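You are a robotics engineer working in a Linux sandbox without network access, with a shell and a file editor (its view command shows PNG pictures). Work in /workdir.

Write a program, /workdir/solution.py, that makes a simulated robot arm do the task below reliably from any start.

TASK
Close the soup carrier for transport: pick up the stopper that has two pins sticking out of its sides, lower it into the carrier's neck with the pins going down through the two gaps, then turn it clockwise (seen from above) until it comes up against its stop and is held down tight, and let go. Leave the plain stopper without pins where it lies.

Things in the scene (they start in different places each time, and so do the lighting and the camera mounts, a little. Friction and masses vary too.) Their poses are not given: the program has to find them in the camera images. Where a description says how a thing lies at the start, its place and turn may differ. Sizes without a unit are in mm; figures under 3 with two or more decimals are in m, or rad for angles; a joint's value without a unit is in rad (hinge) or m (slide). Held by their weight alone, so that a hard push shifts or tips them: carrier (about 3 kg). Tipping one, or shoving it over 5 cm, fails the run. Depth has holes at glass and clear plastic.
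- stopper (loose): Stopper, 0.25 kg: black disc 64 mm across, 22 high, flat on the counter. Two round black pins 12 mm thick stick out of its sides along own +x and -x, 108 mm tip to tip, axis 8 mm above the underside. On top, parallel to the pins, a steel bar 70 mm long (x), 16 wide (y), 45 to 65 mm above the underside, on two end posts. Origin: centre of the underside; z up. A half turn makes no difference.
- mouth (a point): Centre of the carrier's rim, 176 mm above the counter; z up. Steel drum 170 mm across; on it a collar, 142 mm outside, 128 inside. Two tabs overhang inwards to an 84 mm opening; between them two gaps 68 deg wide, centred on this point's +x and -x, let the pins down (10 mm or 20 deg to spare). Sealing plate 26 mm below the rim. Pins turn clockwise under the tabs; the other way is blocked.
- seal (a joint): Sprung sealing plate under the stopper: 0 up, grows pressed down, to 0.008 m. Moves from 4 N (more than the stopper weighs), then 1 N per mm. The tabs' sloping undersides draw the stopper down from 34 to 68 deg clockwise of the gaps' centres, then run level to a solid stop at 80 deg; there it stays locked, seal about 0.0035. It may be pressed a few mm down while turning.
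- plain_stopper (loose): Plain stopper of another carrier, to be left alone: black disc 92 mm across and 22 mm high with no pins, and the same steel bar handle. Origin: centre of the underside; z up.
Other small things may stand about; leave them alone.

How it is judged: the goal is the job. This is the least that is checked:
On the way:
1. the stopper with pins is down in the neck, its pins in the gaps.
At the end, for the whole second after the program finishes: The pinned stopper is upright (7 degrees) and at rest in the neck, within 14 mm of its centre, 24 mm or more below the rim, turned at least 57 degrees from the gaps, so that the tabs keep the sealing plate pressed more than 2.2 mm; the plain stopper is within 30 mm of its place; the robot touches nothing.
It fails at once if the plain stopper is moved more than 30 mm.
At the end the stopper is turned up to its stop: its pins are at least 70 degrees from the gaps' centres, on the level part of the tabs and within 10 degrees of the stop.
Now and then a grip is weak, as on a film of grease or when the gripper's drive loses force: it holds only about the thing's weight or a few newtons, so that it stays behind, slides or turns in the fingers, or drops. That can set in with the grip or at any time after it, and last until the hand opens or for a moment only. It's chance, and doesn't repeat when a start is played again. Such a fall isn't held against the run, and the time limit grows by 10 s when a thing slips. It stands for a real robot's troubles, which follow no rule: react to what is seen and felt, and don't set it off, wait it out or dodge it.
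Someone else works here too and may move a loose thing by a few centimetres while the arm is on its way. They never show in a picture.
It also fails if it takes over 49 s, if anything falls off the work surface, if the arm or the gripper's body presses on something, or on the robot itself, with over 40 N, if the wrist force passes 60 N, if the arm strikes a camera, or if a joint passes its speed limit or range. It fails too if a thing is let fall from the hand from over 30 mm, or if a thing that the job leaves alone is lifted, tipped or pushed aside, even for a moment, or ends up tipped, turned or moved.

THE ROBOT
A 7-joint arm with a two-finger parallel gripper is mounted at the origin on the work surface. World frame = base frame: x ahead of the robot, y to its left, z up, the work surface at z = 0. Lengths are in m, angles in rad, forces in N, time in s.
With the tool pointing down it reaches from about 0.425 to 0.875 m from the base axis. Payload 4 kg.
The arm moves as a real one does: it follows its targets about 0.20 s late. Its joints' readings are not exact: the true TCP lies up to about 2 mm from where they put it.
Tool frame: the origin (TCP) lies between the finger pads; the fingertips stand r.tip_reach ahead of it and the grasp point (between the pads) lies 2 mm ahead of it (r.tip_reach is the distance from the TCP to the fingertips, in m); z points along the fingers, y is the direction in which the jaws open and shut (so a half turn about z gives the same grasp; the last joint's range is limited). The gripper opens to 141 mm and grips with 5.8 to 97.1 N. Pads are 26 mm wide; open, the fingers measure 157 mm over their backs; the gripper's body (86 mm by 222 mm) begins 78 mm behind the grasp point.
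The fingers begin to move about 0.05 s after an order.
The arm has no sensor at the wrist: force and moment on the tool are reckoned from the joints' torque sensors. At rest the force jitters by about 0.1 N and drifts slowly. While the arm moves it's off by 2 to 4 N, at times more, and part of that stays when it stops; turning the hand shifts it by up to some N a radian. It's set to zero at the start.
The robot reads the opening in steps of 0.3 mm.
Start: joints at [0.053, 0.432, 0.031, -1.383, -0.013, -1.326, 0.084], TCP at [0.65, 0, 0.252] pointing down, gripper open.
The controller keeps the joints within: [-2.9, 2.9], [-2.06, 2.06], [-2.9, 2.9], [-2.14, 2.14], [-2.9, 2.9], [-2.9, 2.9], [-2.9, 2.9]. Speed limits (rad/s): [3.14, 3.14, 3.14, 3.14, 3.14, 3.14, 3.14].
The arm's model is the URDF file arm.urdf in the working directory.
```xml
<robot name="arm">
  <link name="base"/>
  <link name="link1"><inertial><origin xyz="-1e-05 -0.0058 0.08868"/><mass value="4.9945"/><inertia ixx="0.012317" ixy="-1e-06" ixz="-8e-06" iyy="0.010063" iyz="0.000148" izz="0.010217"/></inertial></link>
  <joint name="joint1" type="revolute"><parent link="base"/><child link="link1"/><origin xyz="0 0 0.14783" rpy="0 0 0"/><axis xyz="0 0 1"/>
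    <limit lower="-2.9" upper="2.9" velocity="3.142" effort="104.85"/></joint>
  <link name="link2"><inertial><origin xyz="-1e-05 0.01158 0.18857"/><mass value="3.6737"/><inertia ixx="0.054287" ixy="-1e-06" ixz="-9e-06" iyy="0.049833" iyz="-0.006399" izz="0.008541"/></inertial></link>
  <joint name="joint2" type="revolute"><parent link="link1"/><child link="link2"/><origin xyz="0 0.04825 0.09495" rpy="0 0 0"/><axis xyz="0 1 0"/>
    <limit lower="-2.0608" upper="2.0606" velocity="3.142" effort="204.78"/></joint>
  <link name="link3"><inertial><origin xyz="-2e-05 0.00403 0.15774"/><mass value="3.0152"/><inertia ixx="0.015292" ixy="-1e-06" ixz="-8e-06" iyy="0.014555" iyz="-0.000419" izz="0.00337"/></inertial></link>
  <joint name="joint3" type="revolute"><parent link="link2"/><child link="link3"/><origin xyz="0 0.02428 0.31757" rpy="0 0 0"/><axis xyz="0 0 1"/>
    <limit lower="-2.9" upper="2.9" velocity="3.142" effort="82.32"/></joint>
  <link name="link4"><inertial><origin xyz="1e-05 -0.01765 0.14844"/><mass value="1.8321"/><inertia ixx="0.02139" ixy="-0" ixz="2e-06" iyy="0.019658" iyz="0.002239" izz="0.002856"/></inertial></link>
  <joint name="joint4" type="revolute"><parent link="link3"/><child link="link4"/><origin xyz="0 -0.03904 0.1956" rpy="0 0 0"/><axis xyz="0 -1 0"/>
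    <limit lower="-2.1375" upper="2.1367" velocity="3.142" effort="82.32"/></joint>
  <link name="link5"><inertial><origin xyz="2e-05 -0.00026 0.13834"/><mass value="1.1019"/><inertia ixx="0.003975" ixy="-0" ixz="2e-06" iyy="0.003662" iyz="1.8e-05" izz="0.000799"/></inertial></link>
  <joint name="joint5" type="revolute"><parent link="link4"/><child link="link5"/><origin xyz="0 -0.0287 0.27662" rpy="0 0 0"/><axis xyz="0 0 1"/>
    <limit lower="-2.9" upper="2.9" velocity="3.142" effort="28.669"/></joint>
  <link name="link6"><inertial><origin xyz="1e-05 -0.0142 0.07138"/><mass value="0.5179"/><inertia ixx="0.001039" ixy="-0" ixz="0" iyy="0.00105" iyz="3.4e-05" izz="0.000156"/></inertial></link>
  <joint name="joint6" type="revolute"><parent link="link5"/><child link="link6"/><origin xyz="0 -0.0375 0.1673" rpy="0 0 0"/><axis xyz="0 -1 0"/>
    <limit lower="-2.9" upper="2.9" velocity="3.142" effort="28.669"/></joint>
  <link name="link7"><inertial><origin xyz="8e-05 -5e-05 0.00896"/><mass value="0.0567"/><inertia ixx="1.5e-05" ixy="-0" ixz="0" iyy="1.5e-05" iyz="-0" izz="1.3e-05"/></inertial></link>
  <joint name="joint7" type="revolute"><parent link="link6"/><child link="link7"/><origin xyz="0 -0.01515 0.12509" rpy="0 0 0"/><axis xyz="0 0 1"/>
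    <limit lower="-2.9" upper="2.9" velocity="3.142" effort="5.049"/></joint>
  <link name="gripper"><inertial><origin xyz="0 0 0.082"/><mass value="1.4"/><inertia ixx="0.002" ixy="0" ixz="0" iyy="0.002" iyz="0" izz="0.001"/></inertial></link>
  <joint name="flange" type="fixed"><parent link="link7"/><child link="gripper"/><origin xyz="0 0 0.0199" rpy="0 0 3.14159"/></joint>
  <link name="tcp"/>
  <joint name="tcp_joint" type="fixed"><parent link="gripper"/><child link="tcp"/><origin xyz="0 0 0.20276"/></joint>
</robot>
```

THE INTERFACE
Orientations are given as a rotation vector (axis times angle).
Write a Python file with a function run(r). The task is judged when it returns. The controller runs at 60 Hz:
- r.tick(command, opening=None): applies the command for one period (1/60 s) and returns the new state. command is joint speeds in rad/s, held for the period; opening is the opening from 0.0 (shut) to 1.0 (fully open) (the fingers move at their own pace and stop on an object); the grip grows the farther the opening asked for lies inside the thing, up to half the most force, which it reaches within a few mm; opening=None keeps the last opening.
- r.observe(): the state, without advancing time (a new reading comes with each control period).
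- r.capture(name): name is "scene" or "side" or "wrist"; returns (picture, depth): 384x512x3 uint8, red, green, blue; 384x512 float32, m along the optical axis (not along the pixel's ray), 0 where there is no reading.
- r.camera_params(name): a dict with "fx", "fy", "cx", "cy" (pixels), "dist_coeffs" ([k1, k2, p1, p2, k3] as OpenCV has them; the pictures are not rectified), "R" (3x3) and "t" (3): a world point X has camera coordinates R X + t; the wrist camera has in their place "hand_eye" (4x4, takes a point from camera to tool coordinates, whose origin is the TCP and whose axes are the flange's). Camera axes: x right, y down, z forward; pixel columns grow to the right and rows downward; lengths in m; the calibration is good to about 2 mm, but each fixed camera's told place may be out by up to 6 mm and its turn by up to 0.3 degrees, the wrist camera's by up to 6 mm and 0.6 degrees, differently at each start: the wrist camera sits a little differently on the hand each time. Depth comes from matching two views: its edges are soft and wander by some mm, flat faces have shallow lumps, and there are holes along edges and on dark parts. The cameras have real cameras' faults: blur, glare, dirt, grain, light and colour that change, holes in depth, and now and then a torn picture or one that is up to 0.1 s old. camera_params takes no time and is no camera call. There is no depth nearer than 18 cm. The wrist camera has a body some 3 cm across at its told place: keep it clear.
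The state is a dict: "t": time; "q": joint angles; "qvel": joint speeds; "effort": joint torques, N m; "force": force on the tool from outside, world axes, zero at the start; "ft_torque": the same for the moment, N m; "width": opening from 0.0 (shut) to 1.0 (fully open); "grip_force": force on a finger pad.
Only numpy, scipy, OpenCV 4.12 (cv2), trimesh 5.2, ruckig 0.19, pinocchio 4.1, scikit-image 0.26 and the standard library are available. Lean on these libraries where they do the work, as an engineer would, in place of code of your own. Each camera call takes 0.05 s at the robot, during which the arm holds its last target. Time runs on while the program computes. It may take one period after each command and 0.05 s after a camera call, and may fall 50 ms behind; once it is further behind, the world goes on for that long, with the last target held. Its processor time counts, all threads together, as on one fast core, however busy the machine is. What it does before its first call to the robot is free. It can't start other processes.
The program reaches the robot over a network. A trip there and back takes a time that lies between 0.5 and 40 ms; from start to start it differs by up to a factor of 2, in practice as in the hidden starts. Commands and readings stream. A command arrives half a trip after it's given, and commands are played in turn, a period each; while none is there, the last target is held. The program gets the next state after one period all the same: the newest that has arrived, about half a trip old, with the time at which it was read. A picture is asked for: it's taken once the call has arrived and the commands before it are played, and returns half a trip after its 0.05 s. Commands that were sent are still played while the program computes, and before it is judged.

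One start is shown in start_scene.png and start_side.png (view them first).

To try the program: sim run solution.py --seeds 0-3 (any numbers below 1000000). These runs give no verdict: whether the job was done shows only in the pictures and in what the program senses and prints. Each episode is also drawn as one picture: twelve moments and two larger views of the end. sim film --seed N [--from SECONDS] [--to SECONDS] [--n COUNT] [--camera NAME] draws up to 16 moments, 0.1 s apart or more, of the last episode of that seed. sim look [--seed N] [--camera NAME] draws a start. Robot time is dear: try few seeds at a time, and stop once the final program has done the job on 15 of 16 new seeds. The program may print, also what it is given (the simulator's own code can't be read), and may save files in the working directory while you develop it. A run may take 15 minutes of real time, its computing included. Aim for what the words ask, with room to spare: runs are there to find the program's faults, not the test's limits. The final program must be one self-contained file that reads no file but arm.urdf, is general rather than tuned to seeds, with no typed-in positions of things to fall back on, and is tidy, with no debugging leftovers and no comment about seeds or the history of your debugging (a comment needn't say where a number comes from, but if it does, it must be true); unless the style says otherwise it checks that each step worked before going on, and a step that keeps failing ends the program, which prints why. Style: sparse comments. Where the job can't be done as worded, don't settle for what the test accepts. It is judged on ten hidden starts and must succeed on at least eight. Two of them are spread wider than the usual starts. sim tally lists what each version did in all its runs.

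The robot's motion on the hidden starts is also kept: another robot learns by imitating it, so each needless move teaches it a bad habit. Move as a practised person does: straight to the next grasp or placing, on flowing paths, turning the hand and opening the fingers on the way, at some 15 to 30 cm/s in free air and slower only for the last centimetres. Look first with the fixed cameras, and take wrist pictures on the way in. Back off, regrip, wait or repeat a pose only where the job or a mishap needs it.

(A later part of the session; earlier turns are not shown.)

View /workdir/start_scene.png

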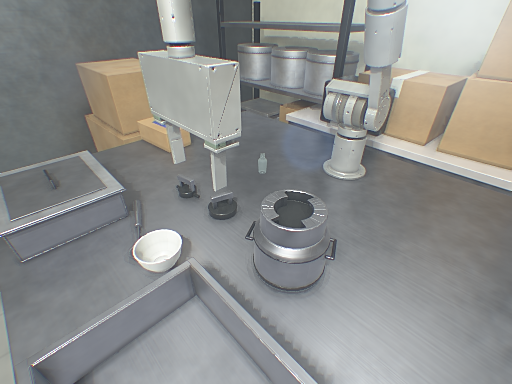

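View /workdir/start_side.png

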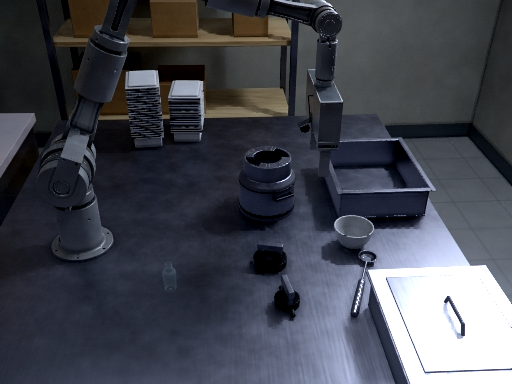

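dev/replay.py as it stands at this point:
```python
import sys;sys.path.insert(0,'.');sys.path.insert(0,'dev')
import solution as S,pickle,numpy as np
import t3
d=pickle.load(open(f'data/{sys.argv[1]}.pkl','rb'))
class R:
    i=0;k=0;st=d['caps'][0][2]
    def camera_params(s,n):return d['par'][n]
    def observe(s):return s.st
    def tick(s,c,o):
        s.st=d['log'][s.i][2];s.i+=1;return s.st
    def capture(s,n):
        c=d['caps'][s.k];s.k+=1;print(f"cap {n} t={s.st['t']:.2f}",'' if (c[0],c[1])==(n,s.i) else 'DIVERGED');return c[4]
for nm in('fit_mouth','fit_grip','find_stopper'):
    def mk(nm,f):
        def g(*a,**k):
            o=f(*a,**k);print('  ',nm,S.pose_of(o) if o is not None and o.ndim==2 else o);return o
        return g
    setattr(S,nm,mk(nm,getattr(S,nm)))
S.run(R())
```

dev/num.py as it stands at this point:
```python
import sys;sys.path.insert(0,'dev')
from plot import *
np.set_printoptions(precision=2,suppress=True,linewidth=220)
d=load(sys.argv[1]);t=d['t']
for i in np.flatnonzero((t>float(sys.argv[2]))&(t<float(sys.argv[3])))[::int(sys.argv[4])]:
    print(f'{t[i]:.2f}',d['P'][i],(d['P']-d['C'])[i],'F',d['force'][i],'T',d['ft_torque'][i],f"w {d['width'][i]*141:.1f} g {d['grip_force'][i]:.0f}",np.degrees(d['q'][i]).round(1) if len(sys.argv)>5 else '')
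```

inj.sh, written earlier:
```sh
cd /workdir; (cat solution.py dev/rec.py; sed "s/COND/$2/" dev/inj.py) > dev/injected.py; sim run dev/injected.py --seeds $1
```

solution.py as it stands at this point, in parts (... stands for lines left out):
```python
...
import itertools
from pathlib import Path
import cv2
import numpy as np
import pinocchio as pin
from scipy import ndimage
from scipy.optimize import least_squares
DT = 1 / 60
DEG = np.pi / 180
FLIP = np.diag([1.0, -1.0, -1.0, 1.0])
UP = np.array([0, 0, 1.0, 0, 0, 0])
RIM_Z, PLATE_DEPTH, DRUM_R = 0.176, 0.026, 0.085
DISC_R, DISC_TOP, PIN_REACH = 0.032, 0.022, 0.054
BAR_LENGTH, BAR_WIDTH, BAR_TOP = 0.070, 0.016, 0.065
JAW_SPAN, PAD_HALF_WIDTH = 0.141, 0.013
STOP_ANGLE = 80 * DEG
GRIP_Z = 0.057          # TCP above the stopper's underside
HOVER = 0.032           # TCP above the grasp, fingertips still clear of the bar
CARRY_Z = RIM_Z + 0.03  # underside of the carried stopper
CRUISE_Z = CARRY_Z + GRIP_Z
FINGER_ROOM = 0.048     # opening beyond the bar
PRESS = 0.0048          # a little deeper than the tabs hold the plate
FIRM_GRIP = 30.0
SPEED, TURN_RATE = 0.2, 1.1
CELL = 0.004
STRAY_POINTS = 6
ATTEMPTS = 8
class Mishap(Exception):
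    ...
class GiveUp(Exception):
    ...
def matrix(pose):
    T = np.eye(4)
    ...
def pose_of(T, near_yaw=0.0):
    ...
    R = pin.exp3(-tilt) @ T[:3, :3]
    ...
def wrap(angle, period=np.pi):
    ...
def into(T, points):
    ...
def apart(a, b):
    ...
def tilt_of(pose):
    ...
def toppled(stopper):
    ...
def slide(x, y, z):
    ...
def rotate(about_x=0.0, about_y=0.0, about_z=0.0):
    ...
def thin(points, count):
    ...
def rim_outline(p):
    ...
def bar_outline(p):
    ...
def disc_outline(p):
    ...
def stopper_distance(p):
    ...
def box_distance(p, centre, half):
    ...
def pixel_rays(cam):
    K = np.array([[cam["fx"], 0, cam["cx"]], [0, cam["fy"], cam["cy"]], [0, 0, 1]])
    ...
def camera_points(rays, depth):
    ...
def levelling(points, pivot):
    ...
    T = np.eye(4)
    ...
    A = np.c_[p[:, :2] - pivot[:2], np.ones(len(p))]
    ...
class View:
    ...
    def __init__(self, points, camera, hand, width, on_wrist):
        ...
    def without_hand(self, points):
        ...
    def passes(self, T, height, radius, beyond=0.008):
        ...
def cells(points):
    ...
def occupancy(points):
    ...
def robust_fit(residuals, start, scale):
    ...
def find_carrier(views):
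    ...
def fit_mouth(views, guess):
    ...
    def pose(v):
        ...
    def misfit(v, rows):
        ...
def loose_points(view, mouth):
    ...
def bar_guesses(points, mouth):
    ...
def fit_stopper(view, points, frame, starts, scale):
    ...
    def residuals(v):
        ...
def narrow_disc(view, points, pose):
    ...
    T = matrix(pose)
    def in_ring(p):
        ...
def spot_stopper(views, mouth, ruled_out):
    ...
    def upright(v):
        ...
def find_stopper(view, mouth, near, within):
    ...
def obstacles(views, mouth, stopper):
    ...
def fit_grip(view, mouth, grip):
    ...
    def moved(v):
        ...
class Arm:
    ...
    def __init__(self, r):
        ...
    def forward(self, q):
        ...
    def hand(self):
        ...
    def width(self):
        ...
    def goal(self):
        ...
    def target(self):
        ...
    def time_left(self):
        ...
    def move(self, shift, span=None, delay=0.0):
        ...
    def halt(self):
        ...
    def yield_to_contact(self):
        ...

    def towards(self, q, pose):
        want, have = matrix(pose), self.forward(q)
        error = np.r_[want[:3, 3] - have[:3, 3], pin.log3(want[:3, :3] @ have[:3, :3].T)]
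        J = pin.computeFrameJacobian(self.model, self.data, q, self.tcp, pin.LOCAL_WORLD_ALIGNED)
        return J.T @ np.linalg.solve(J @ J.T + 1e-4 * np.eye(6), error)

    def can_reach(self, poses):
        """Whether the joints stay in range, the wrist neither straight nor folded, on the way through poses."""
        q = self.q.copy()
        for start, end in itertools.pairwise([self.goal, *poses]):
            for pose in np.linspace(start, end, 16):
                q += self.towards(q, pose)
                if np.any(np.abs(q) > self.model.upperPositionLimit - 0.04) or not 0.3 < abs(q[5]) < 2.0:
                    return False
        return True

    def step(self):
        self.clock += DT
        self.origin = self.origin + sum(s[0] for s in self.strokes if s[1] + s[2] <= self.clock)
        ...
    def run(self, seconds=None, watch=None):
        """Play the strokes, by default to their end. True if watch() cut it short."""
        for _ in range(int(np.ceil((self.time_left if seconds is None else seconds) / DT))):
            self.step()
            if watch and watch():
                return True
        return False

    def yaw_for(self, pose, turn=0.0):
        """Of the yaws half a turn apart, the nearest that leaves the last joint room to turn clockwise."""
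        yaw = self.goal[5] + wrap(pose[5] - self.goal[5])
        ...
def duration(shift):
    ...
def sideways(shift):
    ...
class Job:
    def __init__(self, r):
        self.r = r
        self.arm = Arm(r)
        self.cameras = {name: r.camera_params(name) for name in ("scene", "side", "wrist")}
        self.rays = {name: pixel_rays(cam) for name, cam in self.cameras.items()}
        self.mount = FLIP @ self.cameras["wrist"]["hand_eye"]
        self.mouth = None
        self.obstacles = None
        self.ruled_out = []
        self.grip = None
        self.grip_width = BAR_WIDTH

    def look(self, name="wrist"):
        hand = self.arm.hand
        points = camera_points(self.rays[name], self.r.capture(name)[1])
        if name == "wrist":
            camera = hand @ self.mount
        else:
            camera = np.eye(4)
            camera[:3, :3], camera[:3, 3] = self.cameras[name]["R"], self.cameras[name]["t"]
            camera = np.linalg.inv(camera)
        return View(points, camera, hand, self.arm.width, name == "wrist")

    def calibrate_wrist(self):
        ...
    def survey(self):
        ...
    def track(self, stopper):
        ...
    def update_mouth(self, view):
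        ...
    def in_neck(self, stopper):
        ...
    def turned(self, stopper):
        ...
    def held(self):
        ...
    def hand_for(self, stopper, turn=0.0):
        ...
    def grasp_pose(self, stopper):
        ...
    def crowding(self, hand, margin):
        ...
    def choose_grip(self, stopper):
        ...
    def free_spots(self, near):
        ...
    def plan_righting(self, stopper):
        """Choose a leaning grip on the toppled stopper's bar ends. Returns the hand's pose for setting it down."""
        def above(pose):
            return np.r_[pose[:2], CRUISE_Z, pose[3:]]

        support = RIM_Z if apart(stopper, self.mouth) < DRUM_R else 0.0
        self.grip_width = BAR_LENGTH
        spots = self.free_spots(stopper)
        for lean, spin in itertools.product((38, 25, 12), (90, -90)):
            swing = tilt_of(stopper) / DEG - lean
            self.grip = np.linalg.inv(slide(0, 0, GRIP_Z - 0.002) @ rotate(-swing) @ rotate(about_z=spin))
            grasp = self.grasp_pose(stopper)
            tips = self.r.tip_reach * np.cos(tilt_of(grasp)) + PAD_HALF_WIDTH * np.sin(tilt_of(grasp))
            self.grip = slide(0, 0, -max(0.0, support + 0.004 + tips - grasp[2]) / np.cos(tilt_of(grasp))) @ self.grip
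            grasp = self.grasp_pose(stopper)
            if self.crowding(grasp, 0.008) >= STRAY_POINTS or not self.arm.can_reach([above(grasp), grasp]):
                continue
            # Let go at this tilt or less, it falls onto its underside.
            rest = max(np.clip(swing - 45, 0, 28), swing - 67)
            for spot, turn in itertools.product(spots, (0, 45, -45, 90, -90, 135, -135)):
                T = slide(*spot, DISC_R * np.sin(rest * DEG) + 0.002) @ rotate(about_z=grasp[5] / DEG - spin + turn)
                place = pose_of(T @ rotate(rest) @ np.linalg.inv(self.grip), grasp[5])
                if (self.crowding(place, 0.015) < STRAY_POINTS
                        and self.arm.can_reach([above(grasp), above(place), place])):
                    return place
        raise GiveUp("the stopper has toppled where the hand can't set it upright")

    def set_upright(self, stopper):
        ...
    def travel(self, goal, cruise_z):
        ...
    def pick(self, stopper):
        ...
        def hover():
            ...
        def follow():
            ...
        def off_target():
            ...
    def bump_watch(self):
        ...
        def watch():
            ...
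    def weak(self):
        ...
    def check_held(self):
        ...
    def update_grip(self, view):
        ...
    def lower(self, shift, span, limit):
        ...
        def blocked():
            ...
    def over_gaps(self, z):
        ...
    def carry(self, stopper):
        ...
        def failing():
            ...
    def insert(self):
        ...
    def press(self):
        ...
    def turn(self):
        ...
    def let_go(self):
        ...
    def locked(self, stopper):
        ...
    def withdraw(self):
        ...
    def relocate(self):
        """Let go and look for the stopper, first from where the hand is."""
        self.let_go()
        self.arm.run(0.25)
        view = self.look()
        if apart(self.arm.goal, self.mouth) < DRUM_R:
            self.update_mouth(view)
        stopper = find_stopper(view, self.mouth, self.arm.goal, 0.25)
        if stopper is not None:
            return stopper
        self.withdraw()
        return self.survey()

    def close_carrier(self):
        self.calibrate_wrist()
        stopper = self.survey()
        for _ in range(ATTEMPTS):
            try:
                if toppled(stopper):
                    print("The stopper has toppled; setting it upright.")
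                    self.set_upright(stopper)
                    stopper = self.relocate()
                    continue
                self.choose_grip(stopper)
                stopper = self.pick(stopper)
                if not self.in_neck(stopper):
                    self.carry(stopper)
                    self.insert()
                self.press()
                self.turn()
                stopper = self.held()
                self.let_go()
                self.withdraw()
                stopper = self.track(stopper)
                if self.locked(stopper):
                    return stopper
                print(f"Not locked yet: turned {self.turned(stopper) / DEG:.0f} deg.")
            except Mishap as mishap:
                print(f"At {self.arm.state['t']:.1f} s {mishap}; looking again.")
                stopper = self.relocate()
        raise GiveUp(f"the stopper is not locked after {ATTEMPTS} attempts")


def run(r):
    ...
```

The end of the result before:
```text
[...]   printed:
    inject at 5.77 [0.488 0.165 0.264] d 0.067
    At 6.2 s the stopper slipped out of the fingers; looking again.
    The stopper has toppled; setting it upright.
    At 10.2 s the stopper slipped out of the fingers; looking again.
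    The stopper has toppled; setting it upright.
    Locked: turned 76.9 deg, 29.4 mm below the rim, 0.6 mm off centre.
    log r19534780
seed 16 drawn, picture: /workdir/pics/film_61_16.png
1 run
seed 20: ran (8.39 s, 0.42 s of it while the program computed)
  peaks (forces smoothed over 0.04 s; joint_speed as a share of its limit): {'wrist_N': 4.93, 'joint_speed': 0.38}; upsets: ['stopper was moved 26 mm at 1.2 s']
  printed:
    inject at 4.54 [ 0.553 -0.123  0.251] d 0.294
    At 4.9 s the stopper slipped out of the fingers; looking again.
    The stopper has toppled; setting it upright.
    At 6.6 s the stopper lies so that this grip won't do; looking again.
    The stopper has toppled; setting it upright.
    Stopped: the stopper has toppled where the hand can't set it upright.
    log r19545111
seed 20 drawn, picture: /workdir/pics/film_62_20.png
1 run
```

```bash
cd /workdir; export OMP_NUM_THREADS=1; sim film --seed 17 --from 7 --to 20 --n 16 --camera side; sim film --seed 16 --from 6.5 --to 20 --n 16 --camera scene; sed -i 's/^    i=0;k=0;/    tip_reach=.014;i=0;k=0;/' dev/replay.py; python dev/replay.py r19545111 | grep -v "fit \[\|narrow" | tail -12; python dev/num.py r19534780 8.6 10.3 4
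```

View /workdir/pics/film_62_20.png

```text
picture: /workdir/pics/part_0_17.png
picture: /workdir/pics/part_1_16.png
   find_stopper [ 0.5703 -0.1715 -0.0002 -0.     -0.      1.5727]
At 4.9 s the stopper slipped out of the fingers; looking again.
cap wrist t=5.49 
   find_stopper [ 0.568   0.1138  0.0345 -0.6096  1.6742  1.4415]
The stopper has toppled; setting it upright.
cap wrist t=6.62 
   find_stopper [ 0.5954  0.0971  0.0369 -0.9962  1.7996  2.0779]
At 6.6 s the stopper lies so that this grip won't do; looking again.
cap wrist t=6.93 
   find_stopper [ 0.5953  0.0972  0.0373 -0.9885  1.8092  2.0646]
The stopper has toppled; setting it upright.
Stopped: the stopper has toppled where the hand can't set it upright.
8.70 [446.11 299.61 245.19 -65.26] [0.4  3.4  9.03 1.06] F [-3.87  1.11  0.29] T [ 0.92  1.31 -0.4 ] w 118.1 g 0 
8.77 [446.17 299.03 242.18 -65.74] [-0.27  3.53 14.61  0.42] F [-2.93  0.48  1.81] T [ 0.73  1.12 -0.29] w 118.1 g 0 
8.83 [446.58 298.22 238.33 -66.01] [-1.31  4.45 18.7  -0.13] F [-3.69  0.98  0.94] T [ 0.94  1.18 -0.41] w 118.1 g 0 
8.90 [446.95 297.19 232.55 -66.01] [-2.71  6.27 18.73 -0.34] F [-3.38 -0.05  1.1 ] T [ 0.72  1.2  -0.31] w 118.1 g 0 
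8.97 [447.45 295.98 225.98 -65.84] [-3.89  8.73 17.43 -0.2 ] F [-4.28  1.26  0.63] T [ 0.92  1.39 -0.44] w 118.1 g 0 
9.03 [448.63 293.63 219.79 -65.71] [-4.22  9.79 16.03 -0.07] F [-3.32  2.14  0.43] T [ 1.18  1.13 -0.44] w 118.1 g 0 
9.10 [450.17 290.43 214.1  -65.66] [-3.78  9.1  13.87 -0.01] F [-3.5   0.7   0.43] T [ 0.88  1.17 -0.37] w 118.1 g 0 
9.17 [451.69 287.06 209.03 -65.64] [-2.77  6.89 10.42  0.  ] F [-3.23  0.69  1.73] T [ 0.78  1.21 -0.37] w 118.1 g 0 
9.37 [455.92 278.53 200.66 -65.97] [ 1.45 -1.6   2.11 -0.33] F [-3.49  0.93  0.64] T [ 0.92  1.21 -0.4 ] w 118.1 g 0 
9.43 [456.47 277.36 200.02 -66.02] [ 1.99 -2.77  1.47 -0.38] F [-3.96 -0.11  0.57] T [ 0.88  1.34 -0.49] w 113.2 g 0 
9.50 [455.97 278.39 199.37 -65.88] [ 1.49 -1.74  0.83 -0.24] F [-4.56  0.76  0.18] T [ 0.92  1.38 -0.45] w 104.8 g 0 
9.57 [455.48 279.11 199.1  -65.78] [ 1.   -1.02  0.56 -0.13] F [-4.06  0.22  0.53] T [ 0.77  1.3  -0.39] w 95.5 g 0 
9.63 [455.07 279.71 198.94 -65.69] [ 0.6  -0.42  0.39 -0.05] F [-4.72  0.5   0.47] T [ 0.84  1.45 -0.48] w 86.2 g 0 
9.70 [454.75 280.19 198.85 -65.62] [0.28 0.06 0.31 0.02] F [-4.91  0.65  0.65] T [ 0.89  1.46 -0.49] w 76.6 g 0 
9.77 [454.5  280.47 198.79 -65.57] [0.02 0.35 0.24 0.07] F [-4.14  0.44  0.67] T [ 0.81  1.36 -0.46] w 69.1 g 49 
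9.83 [454.51 280.47 198.78 -65.56] [0.04 0.34 0.12 0.08] F [-4.54  0.55  1.23] T [ 0.76  1.42 -0.48] w 69.1 g 49 
9.90 [454.51 280.46 198.78 -65.56] [ 0.03  0.34 -2.69  0.08] F [-4.49  0.48  1.36] T [ 0.78  1.44 -0.48] w 69.1 g 49 
9.97 [454.52 280.46 198.79 -65.56] [ 0.05  0.34 -8.93  0.08] F [-4.18  0.54  1.23] T [ 0.77  1.4  -0.45] w 69.8 g 15 
10.03 [454.41 280.29 198.93 -65.39] [ -0.06   0.17 -17.72   0.26] F [-3.49  1.74  0.21] T [ 1.06  1.33 -0.37] w 70.1 g 7 
10.10 [454.13 279.32 201.78 -65.17] [ -0.34  -0.8  -25.46   0.48] F [-3.84  0.96 -0.9 ] T [ 1.02  1.37 -0.42] w 69.8 g 6 
10.17 [454.66 278.92 208.9  -65.24] [  0.19  -1.19 -29.35   0.4 ] F [-3.29  0.57 -1.18] T [ 0.96  1.15 -0.33] w 63.9 g 0 
10.23 [455.08 278.75 218.17 -65.41] [  0.61  -1.37 -20.08   0.23] F [-3.91  0.22 -0.07] T [ 0.86  1.17 -0.38] w 49.6 g 0
```

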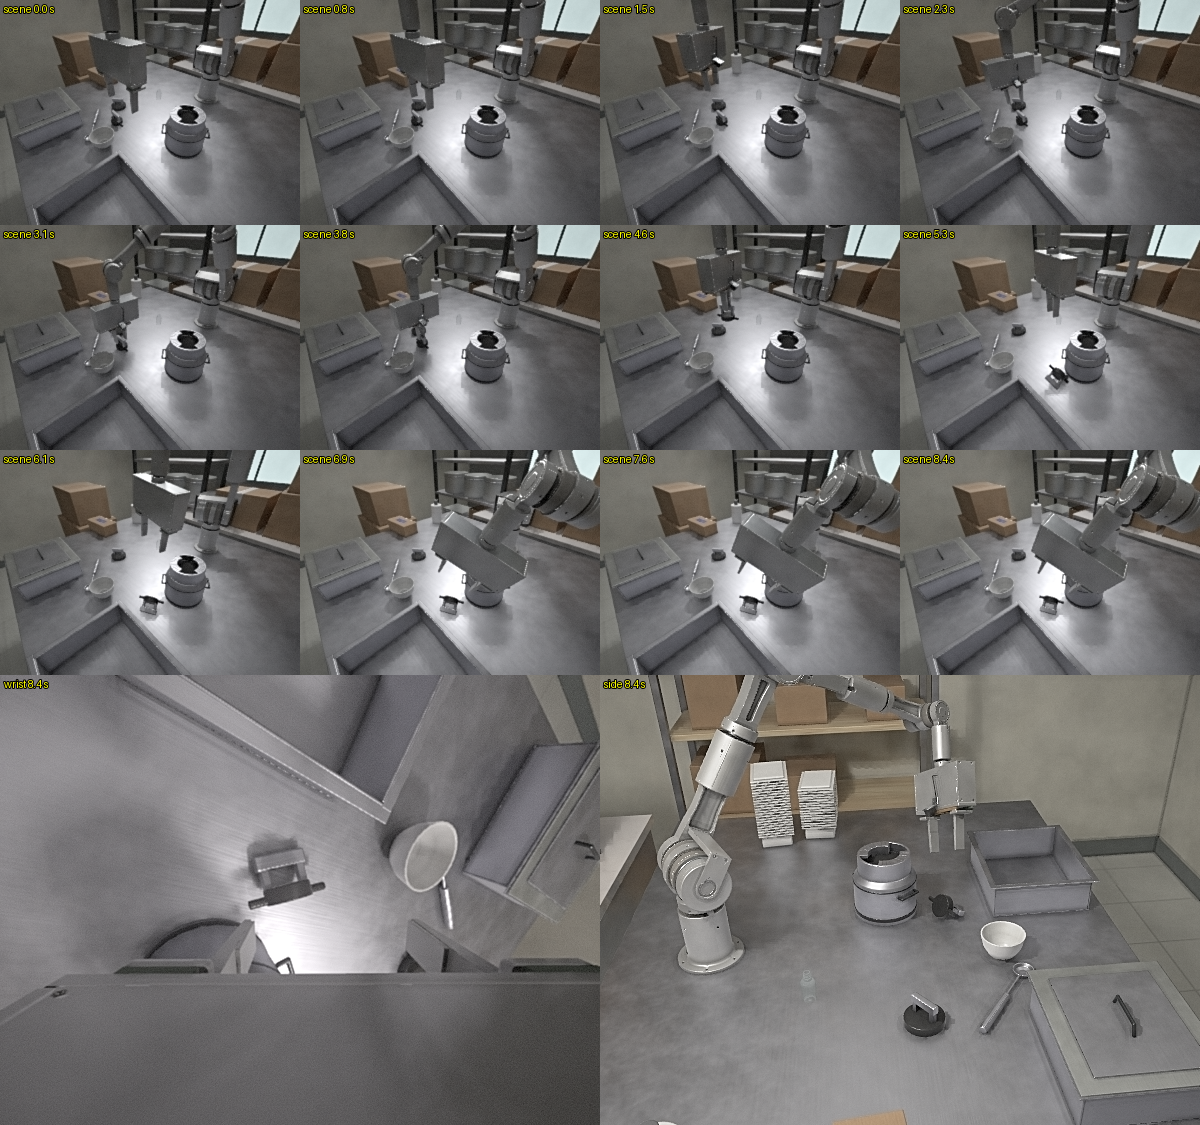

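View /workdir/pics/part_0_17.png

View /workdir/pics/part_1_16.png

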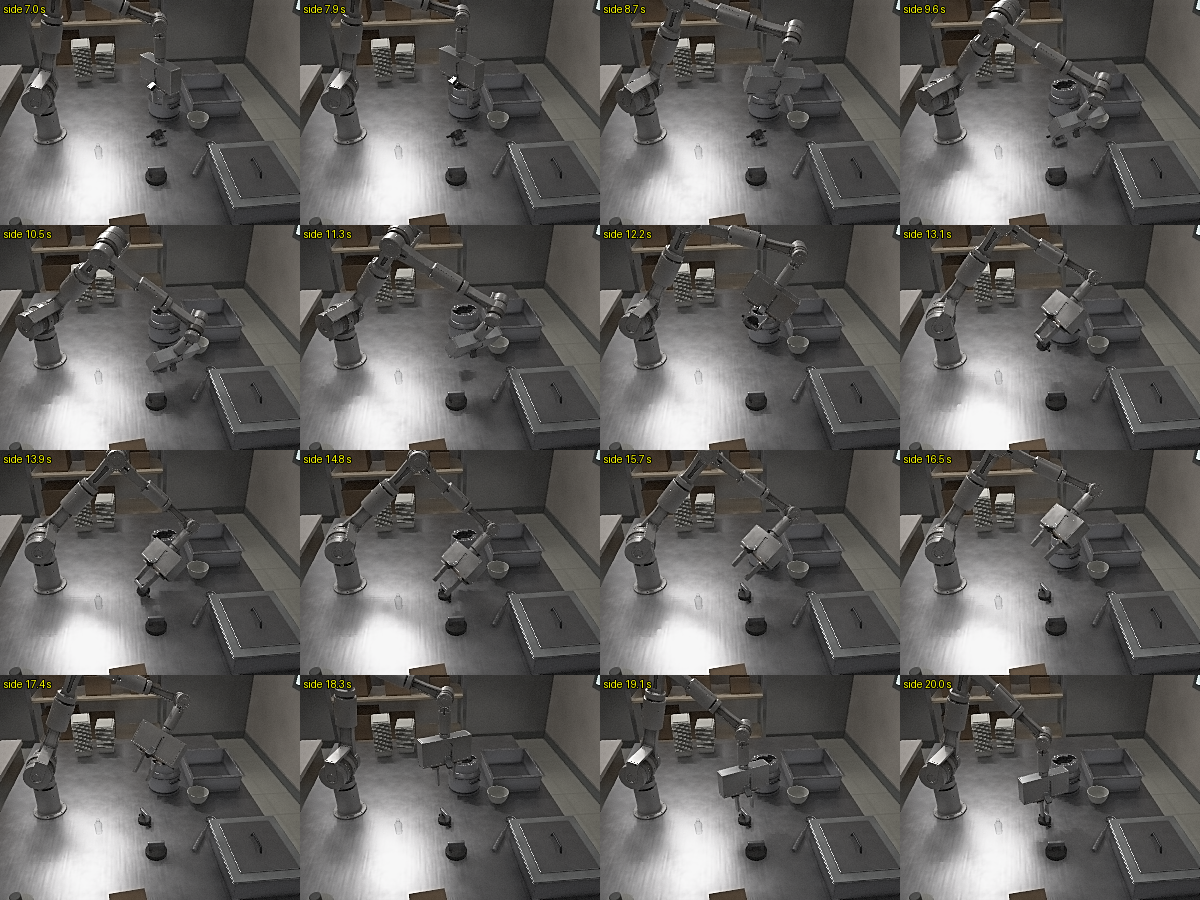

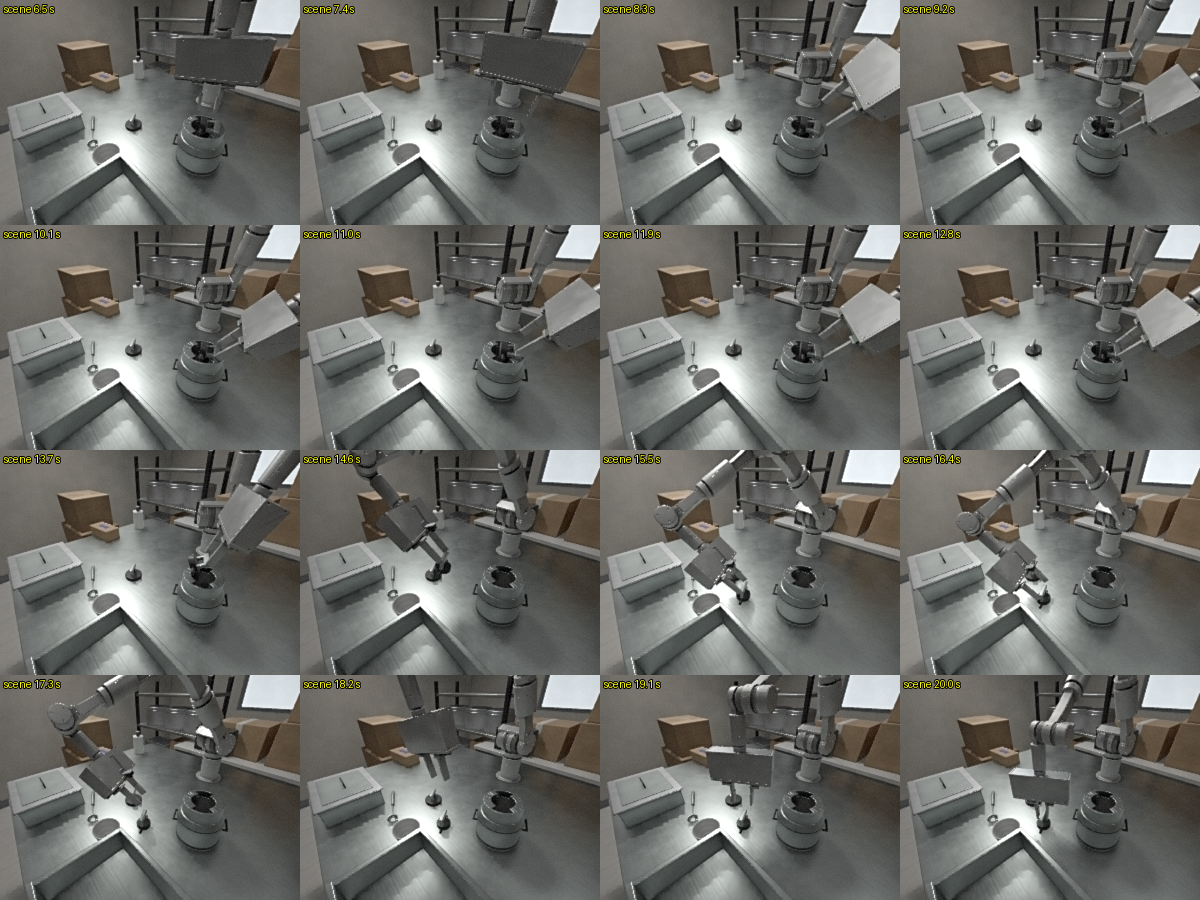

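```bash
cd /workdir; python - <<'E'
s=open('solution.py').read()
def rep(a,b):
    global s
    assert s.count(a)==1,(s.count(a),a);s=s.replace(a,b)
rep("""        self.let_go()
        self.arm.run(0.25)
        view = self.look()
        if apart(self.arm.goal, self.mouth) < DRUM_R:
            self.update_mouth(view)
        stopper = find_stopper(view, self.mouth, self.arm.goal, 0.25)
        if stopper is not None:
            return stopper
""","""        self.let_go()
        last = np.zeros(6)
        for _ in range(6):
            self.arm.run(0.25)
            view = self.look()
            if apart(self.arm.goal, self.mouth) < DRUM_R:
                self.update_mouth(view)
            stopper = find_stopper(view, self.mouth, self.arm.goal, 0.25)
            if stopper is None:
                break
            if not toppled(stopper) or apart(stopper, last) < 0.004:  # a toppled one may still be rolling
                return stopper
            last = stopper
""")
rep('''    def can_reach(self, poses):
        """Whether the joints stay in range, the wrist neither straight nor folded, on the way through poses."""''',
'''    def can_reach(self, poses, keep_off):
        """Whether the way through poses keeps the joints in range and the wrist bent and clear of keep_off."""''')
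rep("""                    return False
        return True

    def step""","""                    return False
                if np.linalg.norm(matrix(pose)[:3] @ [0, 0, 0.3, 1] - keep_off, axis=1).min() < 0.2:
                    return False
        return True

    def step""")
rep("""        self.mount = FLIP @ self.cameras["wrist"]["hand_eye"]
""","""        self.mount = FLIP @ self.cameras["wrist"]["hand_eye"]
        self.fixed = {name: np.linalg.inv(np.vstack([np.c_[cam["R"], cam["t"]], [0, 0, 0, 1]]))
                      for name, cam in self.cameras.items() if name != "wrist"}
""")
rep("""        if name == "wrist":
            camera = hand @ self.mount
        else:
            camera = np.eye(4)
            camera[:3, :3], camera[:3, 3] = self.cameras[name]["R"], self.cameras[name]["t"]
            camera = np.linalg.inv(camera)
""","""        camera = hand @ self.mount if name == "wrist" else self.fixed[name]
""")
s=s.replace("self.cameras","cameras")
rep("""        spots = self.free_spots(stopper)
        for lean, spin in itertools.product((38, 25, 12), (90, -90)):""","""        spots = self.free_spots(stopper)
        eyes = np.array([camera[:3, 3] for camera in self.fixed.values()])
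        for lean, spin in itertools.product((38, 25, 12, 0), (90, -90)):""")
rep("can_reach([above(grasp), grasp])","can_reach([above(grasp), grasp], eyes)")
rep("swing - 67)","min(swing - 67, 38))")
rep("""                if (self.crowding(place, 0.015) < STRAY_POINTS
                        and self.arm.can_reach([above(grasp), above(place), place])):""","""                camera_height = (matrix(place) @ self.mount)[2, 3]
                if (tilt_of(place) < 83 * DEG and camera_height > 0.05 and self.crowding(place, 0.015) < STRAY_POINTS
                        and self.arm.can_reach([above(grasp), above(place), place], eyes)):""")
open('solution.py','w').write(s)
E
bash dev/inj.sh 20 "h[2]>0.25";  bash dev/inj.sh 21 "h[2]>0.24"; awk 'length>120' solution.py; sed -n '/^# Motion/,$p' solution.py
```

```text
seed 20: ran (7.2 s, 0.29 s of it while the program computed)
  peaks (forces smoothed over 0.04 s; joint_speed as a share of its limit): {'wrist_N': 5.01, 'joint_speed': 0.38}; upsets: ['stopper was moved 26 mm at 1.1 s']
  printed:
    inject at 4.47 [ 0.553 -0.123  0.251] d 0.293
    At 4.9 s the stopper slipped out of the fingers; looking again.
    The stopper has toppled; setting it upright.
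    Stopped: the stopper has toppled where the hand can't set it upright.
    log r19607602
seed 20 drawn, picture: /workdir/pics/film_63_20.png
1 run
seed 21: ran (25.66 s, 0.38 s of it while the program computed)
  peaks (forces smoothed over 0.04 s; joint_speed as a share of its limit): {'wrist_N': 6.85, 'joint_speed': 0.62}
  printed:
    inject at 4.42 [ 0.492 -0.005  0.242] d 0.172
    At 4.8 s the stopper slipped out of the fingers; looking again.
    The stopper has toppled; setting it upright.
    Locked: turned 77.8 deg, 29.4 mm below the rim, 1.4 mm off centre.
    log r19639168
seed 21 drawn, picture: /workdir/pics/film_64_21.png
1 run
# Motion

class Arm:
    """Moves the hand along a sum of overlapping smooth strokes, so corrections blend in on the way."""

    def __init__(self, r):
        urdf = Path("arm.urdf") if Path("arm.urdf").exists() else Path(__file__).with_name("arm.urdf")
        self.model = pin.buildModelFromUrdf(str(urdf))
        self.data = self.model.createData()
        self.tcp = self.model.getFrameId("tcp")
        self.r = r
        self.state = r.observe()
        self.q = np.array(self.state["q"], float)
        self.origin = pose_of(self.forward(self.q))
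        self.strokes = []
        self.clock = 0.0
        self.opening = JAW_SPAN

    def forward(self, q):
        pin.framesForwardKinematics(self.model, self.data, np.asarray(q, float))
        return self.data.oMf[self.tcp].homogeneous @ FLIP

    @property
    def hand(self):
        return self.forward(self.state["q"])

    @property
    def width(self):
        return self.state["width"] * JAW_SPAN

    @property
    def goal(self):
        return self.origin + sum(shift for shift, _, _ in self.strokes)

    @property
    def target(self):
        return self.origin + sum(shift * (1 - np.cos(np.pi * np.clip((self.clock - start) / span, 0, 1))) / 2
                                 for shift, start, span in self.strokes)

    @property
    def time_left(self):
        return max([start + span - self.clock for _, start, span in self.strokes] + [0.0])

    def move(self, shift, span=None, delay=0.0):
        span = span or duration(shift)
        self.strokes.append((np.array(shift, float), self.clock + delay, span))
        return delay + span

    def halt(self):
        self.origin, self.strokes = self.target, []

    def yield_to_contact(self):
        self.halt()
        self.move(pose_of(self.hand, self.origin[5]) - self.origin, 0.08)

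    def towards(self, q, pose):
        want, have = matrix(pose), self.forward(q)
        error = np.r_[want[:3, 3] - have[:3, 3], pin.log3(want[:3, :3] @ have[:3, :3].T)]
        J = pin.computeFrameJacobian(self.model, self.data, q, self.tcp, pin.LOCAL_WORLD_ALIGNED)
        return J.T @ np.linalg.solve(J @ J.T + 1e-4 * np.eye(6), error)

    def can_reach(self, poses, keep_off):
        """Whether the way through poses keeps the joints in range and the wrist bent and clear of keep_off."""
        q = self.q.copy()
        for start, end in itertools.pairwise([self.goal, *poses]):
            for pose in np.linspace(start, end, 16):
                q += self.towards(q, pose)
                if np.any(np.abs(q) > self.model.upperPositionLimit - 0.04) or not 0.3 < abs(q[5]) < 2.0:
                    return False
                if np.linalg.norm(matrix(pose)[:3] @ [0, 0, 0.3, 1] - keep_off, axis=1).min() < 0.2:
                    return False
        return True

    def step(self):
        self.clock += DT
        self.origin = self.origin + sum(s[0] for s in self.strokes if s[1] + s[2] <= self.clock)
        self.strokes = [s for s in self.strokes if s[1] + s[2] > self.clock]
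        dq = self.towards(self.q, self.target)
        dq /= max(1.0, np.abs(dq).max() / (2.4 * DT))
        limit = self.model.upperPositionLimit - 0.02
        dq = np.clip(self.q + dq, -limit, limit) - self.q
        self.q += dq
        self.state = self.r.tick(dq / DT, self.opening / JAW_SPAN)

    def run(self, seconds=None, watch=None):
        """Play the strokes, by default to their end. True if watch() cut it short."""
        for _ in range(int(np.ceil((self.time_left if seconds is None else seconds) / DT))):
            self.step()
            if watch and watch():
                return True
        return False

    def yaw_for(self, pose, turn=0.0):
        """Of the yaws half a turn apart, the nearest that leaves the last joint room to turn clockwise."""
        yaw = self.goal[5] + wrap(pose[5] - self.goal[5])
        bearing = np.arctan2(pose[1], pose[0])
        if yaw - turn < bearing - 2.55:
            return yaw + np.pi
        return yaw - np.pi if yaw > bearing + 2.55 else yaw


def duration(shift):
    distance, angle = np.linalg.norm(shift[:3]), np.linalg.norm(shift[3:])
    return max(0.25, distance / SPEED, 2.4 * np.sqrt(distance), angle / TURN_RATE, 0.9 * np.sqrt(angle))


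def sideways(shift):
    return shift * (1 - UP)


# The job

class Job:
    def __init__(self, r):
        self.r = r
        self.arm = Arm(r)
        cameras = {name: r.camera_params(name) for name in ("scene", "side", "wrist")}
        self.rays = {name: pixel_rays(cam) for name, cam in cameras.items()}
        self.mount = FLIP @ cameras["wrist"]["hand_eye"]
        self.fixed = {name: np.linalg.inv(np.vstack([np.c_[cam["R"], cam["t"]], [0, 0, 0, 1]]))
                      for name, cam in cameras.items() if name != "wrist"}
        self.mouth = None
        self.obstacles = None
        self.ruled_out = []
        self.grip = None
        self.grip_width = BAR_WIDTH

    def look(self, name="wrist"):
        hand = self.arm.hand
        points = camera_points(self.rays[name], self.r.capture(name)[1])
        camera = hand @ self.mount if name == "wrist" else self.fixed[name]
        return View(points, camera, hand, self.arm.width, name == "wrist")

    def calibrate_wrist(self):
        """Correct the camera's mount: tilt and height from the counter, the rest from the open fingers."""
        hand = self.arm.hand
        for _ in range(3):
            view = self.look()
            mount = np.linalg.inv(hand) @ view.hand @ self.mount
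            p = into(hand, view.points)
            p = p[(p[:, 2] > -0.01) & (np.abs(p[:, 0]) < 0.03)]
            fingers = [p[np.abs(p[:, 1] - side * self.arm.width / 2) < 0.018] for side in (-1, 1)]
            if min(map(len, fingers)) > 40:
                mount[0, 3] -= np.mean([np.percentile(f[:, 0], 97) for f in fingers]) - PAD_HALF_WIDTH
                mount[1, 3] -= np.mean([np.median(f[:, 1]) for f in fingers])
                self.mount = mount
                return
        print("The wrist camera can't see the fingers; using its told mount.")

    def survey(self):
        """Find the carrier and the pinned stopper with the fixed cameras."""
        for _ in range(3):
            views = [self.look("scene"), self.look("side")]
            rough = find_carrier(views)
            for chosen in (views[:1], views):
                mouth = fit_mouth(chosen, rough)
                if mouth is not None:
                    self.mouth = mouth
                    break
            if self.mouth is None:
                continue
            stopper = spot_stopper(views, self.mouth, self.ruled_out)
            if stopper is None:
                stopper = find_stopper(self.look(), self.mouth, self.arm.goal, 0.5)
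            if stopper is not None:
                self.obstacles = obstacles(views, self.mouth, stopper)
                return stopper
        raise GiveUp("can't find the carrier" if self.mouth is None else "can't find the pinned stopper")

    def track(self, stopper):
        """The stopper's pose in a fresh wrist picture; the mouth is updated too if it is there."""
        for _ in range(3):
            view = self.look()
            if apart(stopper, self.mouth) < DRUM_R and not self.update_mouth(view):
                continue
            pose = find_stopper(view, self.mouth, stopper, 0.09)
            if pose is not None:
                return pose
            self.arm.run(0.1)
        self.ruled_out.append(stopper)
        raise Mishap("the wrist camera doesn't see the pinned stopper")

    def update_mouth(self, view):
        mouth = fit_mouth([view], self.mouth)
        if mouth is not None:
            self.mouth = mouth
        return mouth is not None

    def in_neck(self, stopper):
        return (apart(stopper, self.mouth) < 0.014 and tilt_of(stopper) < 7 * DEG
                and stopper[2] < self.mouth[2] - PLATE_DEPTH + 0.003)

    def turned(self, stopper):
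        return wrap(self.mouth[5] - stopper[5] - 45 * DEG) + 45 * DEG

    def held(self):
        return pose_of(self.arm.hand @ self.grip)

    def hand_for(self, stopper, turn=0.0):
        """The hand's pose when the stopper, in the chosen grip, is at the given pose or half a turn from it."""
        poses = [pose_of(matrix(stopper + [0, 0, 0, 0, 0, half]) @ np.linalg.inv(self.grip)) for half in (0, np.pi)]
        yaw = self.arm.yaw_for(poses[0], turn)
        pose = min(poses, key=lambda p: abs(wrap(p[5] - yaw, 2 * np.pi)))
        pose[5] = yaw + wrap(pose[5] - yaw, 2 * np.pi)
        return pose

    def grasp_pose(self, stopper):
        if toppled(stopper):
            T = matrix(stopper)
            return pose_of(T @ rotate(about_z=0 if T[2, 1] > 0 else 180) @ np.linalg.inv(self.grip), self.arm.goal[5])
        turn = STOP_ANGLE - self.turned(stopper) if self.in_neck(stopper) else 0.0
        pose = self.hand_for(stopper, turn)
        # Low down and near the base the elbow runs out of range, unless the wrist leans outwards.
        radius = np.hypot(pose[0], pose[1])
        lean = max(0.0, 0.475 - 0.45 * pose[2] - radius) / 0.33
        pose[3:5] += lean * np.array([-pose[1], pose[0]]) / radius
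        return pose

    def crowding(self, hand, margin):
        """How many obstacle points lie within margin of the open hand and the wrist."""
        p = into(matrix(hand), self.obstacles[apart(self.obstacles, hand) < 0.45])
        body = np.minimum(box_distance(p, [0, 0, 0.14], [0.043, 0.111, 0.064]),
                          box_distance(p, [0.02, 0, 0.28], [0.08, 0.06, 0.12]))
        fingers = box_distance(p, [0, 0, 0.03], [PAD_HALF_WIDTH, (self.grip_width + FINGER_ROOM) / 2 + 0.008, 0.044])
        return np.sum((body < margin) | (fingers < margin / 2))

    def choose_grip(self, stopper):
        """Across the bar, hand upright, if there is room; else by the bar's ends or leaning."""
        options = []
        for lean, spin in itertools.product((0, -15, 15, -28, 28), (0, 90)):
            self.grip = rotate(about_y=lean) @ slide(0, 0, -GRIP_Z) @ rotate(about_z=spin)
            self.grip_width = BAR_LENGTH if spin else BAR_WIDTH
            options.append((self.crowding(self.grasp_pose(stopper), 0.012), self.grip, self.grip_width))
            if options[-1][0] < STRAY_POINTS or self.in_neck(stopper):
                return
        _, self.grip, self.grip_width = min(options, key=lambda o: o[0])

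    def free_spots(self, near):
        spots = np.mgrid[-4:5, -4:5].reshape(2, -1).T * 0.06 + near[:2]
        spots = [s for s in spots[np.argsort(apart(spots, near))] if 0.48 < np.hypot(*s) < 0.72
                 and apart(s, self.mouth) > 0.22 and np.sum(apart(self.obstacles, s) < 0.09) < STRAY_POINTS]
        return spots[:5]

    def plan_righting(self, stopper):
        """Choose a leaning grip on the toppled stopper's bar ends. Returns the hand's pose for setting it down."""
        def above(pose):
            return np.r_[pose[:2], CRUISE_Z, pose[3:]]

        support = RIM_Z if apart(stopper, self.mouth) < DRUM_R else 0.0
        self.grip_width = BAR_LENGTH
        spots = self.free_spots(stopper)
        eyes = np.array([camera[:3, 3] for camera in self.fixed.values()])
        for lean, spin in itertools.product((38, 25, 12, 0), (90, -90)):
            swing = tilt_of(stopper) / DEG - lean
            self.grip = np.linalg.inv(slide(0, 0, GRIP_Z - 0.002) @ rotate(-swing) @ rotate(about_z=spin))
            grasp = self.grasp_pose(stopper)
            tips = self.r.tip_reach * np.cos(tilt_of(grasp)) + PAD_HALF_WIDTH * np.sin(tilt_of(grasp))
            self.grip = slide(0, 0, -max(0.0, support + 0.004 + tips - grasp[2]) / np.cos(tilt_of(grasp))) @ self.grip
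            grasp = self.grasp_pose(stopper)
            if self.crowding(grasp, 0.008) >= STRAY_POINTS or not self.arm.can_reach([above(grasp), grasp], eyes):
                continue
            # Let go at this tilt or less, it falls onto its underside.
            rest = max(np.clip(swing - 45, 0, 28), min(swing - 67, 38))
            for spot, turn in itertools.product(spots, (0, 45, -45, 90, -90, 135, -135)):
                T = slide(*spot, DISC_R * np.sin(rest * DEG) + 0.002) @ rotate(about_z=grasp[5] / DEG - spin + turn)
                place = pose_of(T @ rotate(rest) @ np.linalg.inv(self.grip), grasp[5])
                camera_height = (matrix(place) @ self.mount)[2, 3]
                if (tilt_of(place) < 83 * DEG and camera_height > 0.05 and self.crowding(place, 0.015) < STRAY_POINTS
                        and self.arm.can_reach([above(grasp), above(place), place], eyes)):
                    return place
        raise GiveUp("the stopper has toppled where the hand can't set it upright")

    def set_upright(self, stopper):
        arm = self.arm
        place = self.plan_righting(stopper)
        self.pick(stopper)
        self.travel(place + 0.02 * UP, CRUISE_Z)
        arm.run(arm.time_left - 0.1, self.check_held)
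        self.lower(-0.02 * UP, 0.8, 8)

    def travel(self, goal, cruise_z):
        """Queue one arc to goal: up if need be, across, down. Returns when the way across ends."""
        arm = self.arm
        start = arm.goal
        across = sideways(goal - start)
        distance, span = np.linalg.norm(across[:2]), duration(across)
        delay = 0.0
        if (distance > 0.05 or np.linalg.norm(across[3:]) > 30 * DEG) and start[2] < cruise_z - 0.01:
            rising = arm.move(UP * (cruise_z - start[2]))
            free_way = np.clip((apart(start, self.mouth) - 0.17) / (distance + 1e-6), 0, 1)
            delay = max(0.4 * rising, 0.85 * rising - span * np.arccos(1 - 2 * free_way) / np.pi)
        elif start[2] < goal[2] - 0.01:
            delay = 0.8 * arm.move(UP * (goal[2] - start[2]))
        arrival = arm.move(across, span, delay)
        down = UP * (goal[2] - arm.goal[2])
        span = max(duration(down), 1.25 * abs(down[2]) / SPEED)
        arm.move(down, span, max(delay, arrival - 0.4 * span))
        return arrival

    def pick(self, stopper):
        """Take the stopper by its bar, following it with the wrist camera on the way in."""
        arm = self.arm
        arm.opening = self.grip_width + FINGER_ROOM

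        def hover():
            pose = self.grasp_pose(stopper)
            pose[:3] += HOVER * matrix(pose)[:3, 2]
            return pose

        def follow():
            seen = self.track(stopper)
            before, now = (self.crowding(self.grasp_pose(s), 0.005) for s in (stopper, seen))
            if toppled(seen) != toppled(stopper) or now > before + STRAY_POINTS:
                raise Mishap("the stopper lies so that this grip won't do")
            return seen

        def off_target():
            shift = self.grasp_pose(stopper) - arm.goal
            return np.linalg.norm(shift[:2]) + 0.035 * np.linalg.norm(shift[3:])

        if off_target() > 0.018 or arm.goal[2] > hover()[2]:
            arm.run(self.travel(hover(), CRUISE_Z - 0.012), self.bump_watch())
            if arm.time_left > 0.5:
                stopper = follow()
                arm.move(hover() - arm.goal)
            arm.run(arm.time_left - 0.2, self.bump_watch())
            stopper = follow()
            correction = hover() - arm.goal
            wait = arm.move(correction)
            large = np.linalg.norm(correction[:2]) > 0.012 or abs(correction[5]) > 15 * DEG
            arm.move(self.grasp_pose(stopper) - arm.goal, 0.5, wait if large else 0.0)
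            arm.run(watch=self.bump_watch())
            stopper = follow()
            if off_target() > 0.018:
                raise Mishap("the stopper was moved")
        if off_target() > 0.005 or abs(self.grasp_pose(stopper)[2] - arm.goal[2]) > 0.003:
            arm.move(self.grasp_pose(stopper) - arm.goal)
            arm.run(watch=self.bump_watch())

        arm.opening = 0.0
        arm.run(0.8, lambda: arm.state["grip_force"] > FIRM_GRIP and arm.width < self.grip_width + 0.002)
        arm.run(0.05)
        if abs(arm.width - self.grip_width) > 0.003:
            raise Mishap("the fingers missed the bar")
        if self.weak():
            raise Mishap("the grip is weak")
        return stopper

    def bump_watch(self):
        recent = []

        def watch():
            recent.append(np.array(self.arm.state["force"]))
            if np.linalg.norm(recent[-1] - recent[max(0, len(recent) - 30)]) > 18:
                self.arm.yield_to_contact()
                self.arm.run()
                raise Mishap("the hand bumped into something")
        return watch

    def weak(self):
        return self.arm.state["grip_force"] < FIRM_GRIP

    def check_held(self):
        if self.arm.width < self.grip_width - 0.004:
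            raise Mishap("the stopper slipped out of the fingers")

    def update_grip(self, view):
        grip = fit_grip(view, self.mouth, self.grip)
        if grip is not None:
            self.grip = grip
        return grip is not None

    def lower(self, shift, span, limit):
        """Move down with the stopper. False if it was pushed back with more than limit."""
        arm = self.arm
        force = arm.state["force"][2]

        def blocked():
            self.check_held()
            return arm.state["force"][2] - force > limit

        if not arm.run(max(arm.move(shift, span), arm.time_left) + 0.12, blocked):
            return True
        arm.yield_to_contact()
        arm.run(0.2)
        return False

    def over_gaps(self, z):
        return self.hand_for(np.r_[self.mouth[:2], z, 0, 0, self.mouth[5]], STOP_ANGLE)

    def carry(self, stopper):
        """Bring the stopper over the gaps; if the grip fails as it lifts, set it down again."""
        arm = self.arm
        start = arm.goal
        goal = self.over_gaps(CARRY_Z)
        arrival = self.travel(goal, goal[2])
        force = arm.state["force"][2]

        def failing():
            self.check_held()
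            return apart(arm.target, start) < 0.012 and (self.weak() or force - arm.state["force"][2] > 20)

        if arm.run(arrival - 0.4, failing):
            arm.halt()
            arm.run(0.2, self.check_held)
            self.update_grip(self.look())
            down = self.hand_for(stopper + 0.002 * UP) - arm.goal
            self.lower(down, 1.5 * duration(down), 8)
            raise Mishap("the stopper did not lift cleanly")
        self.update_grip(self.look())
        arm.move(self.over_gaps(RIM_Z + 0.01) - arm.goal, 0.6, 0.15)

    def insert(self):
        """Line the pins up with the gaps, as the wrist camera sees both, and lower them onto the plate."""
        arm = self.arm
        for _ in range(4):
            arm.run(arm.time_left - 0.1, self.check_held)
            view = self.look()
            if not (self.update_mouth(view) and self.update_grip(view)):
                arm.run(0.2, self.check_held)
                continue
            shift = self.over_gaps(self.mouth[2] - PLATE_DEPTH - PRESS) - arm.goal
            span = arm.move(sideways(shift))
            if np.linalg.norm(shift[:2]) > 0.007 or np.linalg.norm(shift[3:]) > 8 * DEG:
                arm.run(span, self.check_held)
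            self.lower(UP * shift[2], max(1.0, -shift[2] / 0.04), 16)
            if self.held()[2] < self.mouth[2] - PLATE_DEPTH + 0.006:
                return
            arm.move(self.over_gaps(RIM_Z + 0.015) - arm.goal)
            arm.run(arm.time_left + 0.2, self.check_held)
        raise GiveUp("can't get the pins down through the gaps")

    def press(self):
        """Check that the stopper is down in the neck in a firm, square grip, and press the plate down."""
        arm = self.arm
        view = self.look()
        if not (self.update_mouth(view) and self.update_grip(view)):
            view = self.look()
            if not (self.update_mouth(view) and self.update_grip(view)):
                raise Mishap("the stopper can't be seen in the neck")
        # The joints' readings, which steer the press, put the hand a little higher or lower than the picture does.
        self.mouth[2] -= view.hand[2, 3] - arm.hand[2, 3]
        stopper, grip = self.held(), pose_of(self.grip)
        if not self.in_neck(stopper):
            raise Mishap("the stopper is not seated")
        if self.weak() or tilt_of(grip) > 6 * DEG or grip[2] < -GRIP_Z - 0.009 or abs(grip[0]) > 0.012:
            raise Mishap("the grip is too poor to turn with")
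        shift = UP * (self.mouth[2] - PLATE_DEPTH - PRESS - (matrix(arm.goal) @ self.grip)[2, 3])
        arm.move(shift, 0.25)
        if shift[2] < -0.002:
            arm.run(watch=self.check_held)

    def turn(self):
        """Turn clockwise, holding the stopper centred, until the stop is felt."""
        arm = self.arm
        end_yaw = arm.goal[5] - (STOP_ANGLE - self.turned(self.held()))
        torques, rate, last_drift = [], 0.0, np.zeros(2)
        while arm.goal[5] > end_yaw - 8 * DEG:
            rate = min(rate + 300 * DEG * DT, np.clip(3.5 * (arm.goal[5] - end_yaw - 3 * DEG), 15 * DEG, 80 * DEG))
            # The arm is soft sideways, and friction on the plate would walk the stopper off centre.
            drift = np.clip(self.mouth[:2] - self.held()[:2], -0.005, 0.005)
            arm.origin[:2] += 0.8 * (drift - last_drift) + 3.0 * DT * drift
            arm.origin[5] -= rate * DT
            last_drift = drift
            arm.step()
            torques.append(arm.state["ft_torque"][2])
            if self.weak() or abs(arm.width - self.grip_width) > 0.003:
                arm.yield_to_contact()
                arm.run(0.15)
                raise Mishap("the grip gave way while turning")
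            rise = np.mean(torques[-3:]) - np.median(torques[-40:-15] or torques[:3])
            if rise > 0.9 or (rise > 0.18 and self.turned(self.held()) > STOP_ANGLE - 4.5 * DEG):
                break
        arm.yield_to_contact()
        arm.move([0, 0, 0, 0, 0, -2 * DEG], 0.08)
        arm.run(0.3)

    def let_go(self):
        arm = self.arm
        arm.halt()
        arm.opening = self.grip_width + FINGER_ROOM
        arm.run(0.6, lambda: arm.width > self.grip_width + 0.02)

    def locked(self, stopper):
        return (self.in_neck(stopper) and self.turned(stopper) > STOP_ANGLE - 6.5 * DEG
                and stopper[2] < self.mouth[2] - PLATE_DEPTH - 0.002)

    def withdraw(self):
        self.arm.move(UP * (CRUISE_Z - self.arm.goal[2]))
        self.arm.run(self.arm.time_left + 0.15)

    def relocate(self):
        """Let go and look for the stopper, first from where the hand is."""
        self.let_go()
        last = np.zeros(6)
        for _ in range(6):
            self.arm.run(0.25)
            view = self.look()
            if apart(self.arm.goal, self.mouth) < DRUM_R:
                self.update_mouth(view)
            stopper = find_stopper(view, self.mouth, self.arm.goal, 0.25)
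            if stopper is None:
                break
            if not toppled(stopper) or apart(stopper, last) < 0.004:  # a toppled one may still be rolling
                return stopper
            last = stopper
        self.withdraw()
        return self.survey()

    def close_carrier(self):
        self.calibrate_wrist()
        stopper = self.survey()
        for _ in range(ATTEMPTS):
            try:
                if toppled(stopper):
                    print("The stopper has toppled; setting it upright.")
                    self.set_upright(stopper)
                    stopper = self.relocate()
                    continue
                self.choose_grip(stopper)
                stopper = self.pick(stopper)
                if not self.in_neck(stopper):
                    self.carry(stopper)
                    self.insert()
                self.press()
                self.turn()
                stopper = self.held()
                self.let_go()
                self.withdraw()
                stopper = self.track(stopper)
                if self.locked(stopper):
                    return stopper
                print(f"Not locked yet: turned {self.turned(stopper) / DEG:.0f} deg.")
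            except Mishap as mishap:
                print(f"At {self.arm.state['t']:.1f} s {mishap}; looking again.")
                stopper = self.relocate()
        raise GiveUp(f"the stopper is not locked after {ATTEMPTS} attempts")


def run(r):
    job = Job(r)
    try:
        stopper = job.close_carrier()
    except GiveUp as reason:
        print(f"Stopped: {reason}.")
        return
    print(f"Locked: turned {job.turned(stopper) / DEG:.1f} deg, {1000 * (job.mouth[2] - stopper[2]):.1f} mm below "
          f"the rim, {1000 * apart(stopper, job.mouth):.1f} mm off centre.")
```

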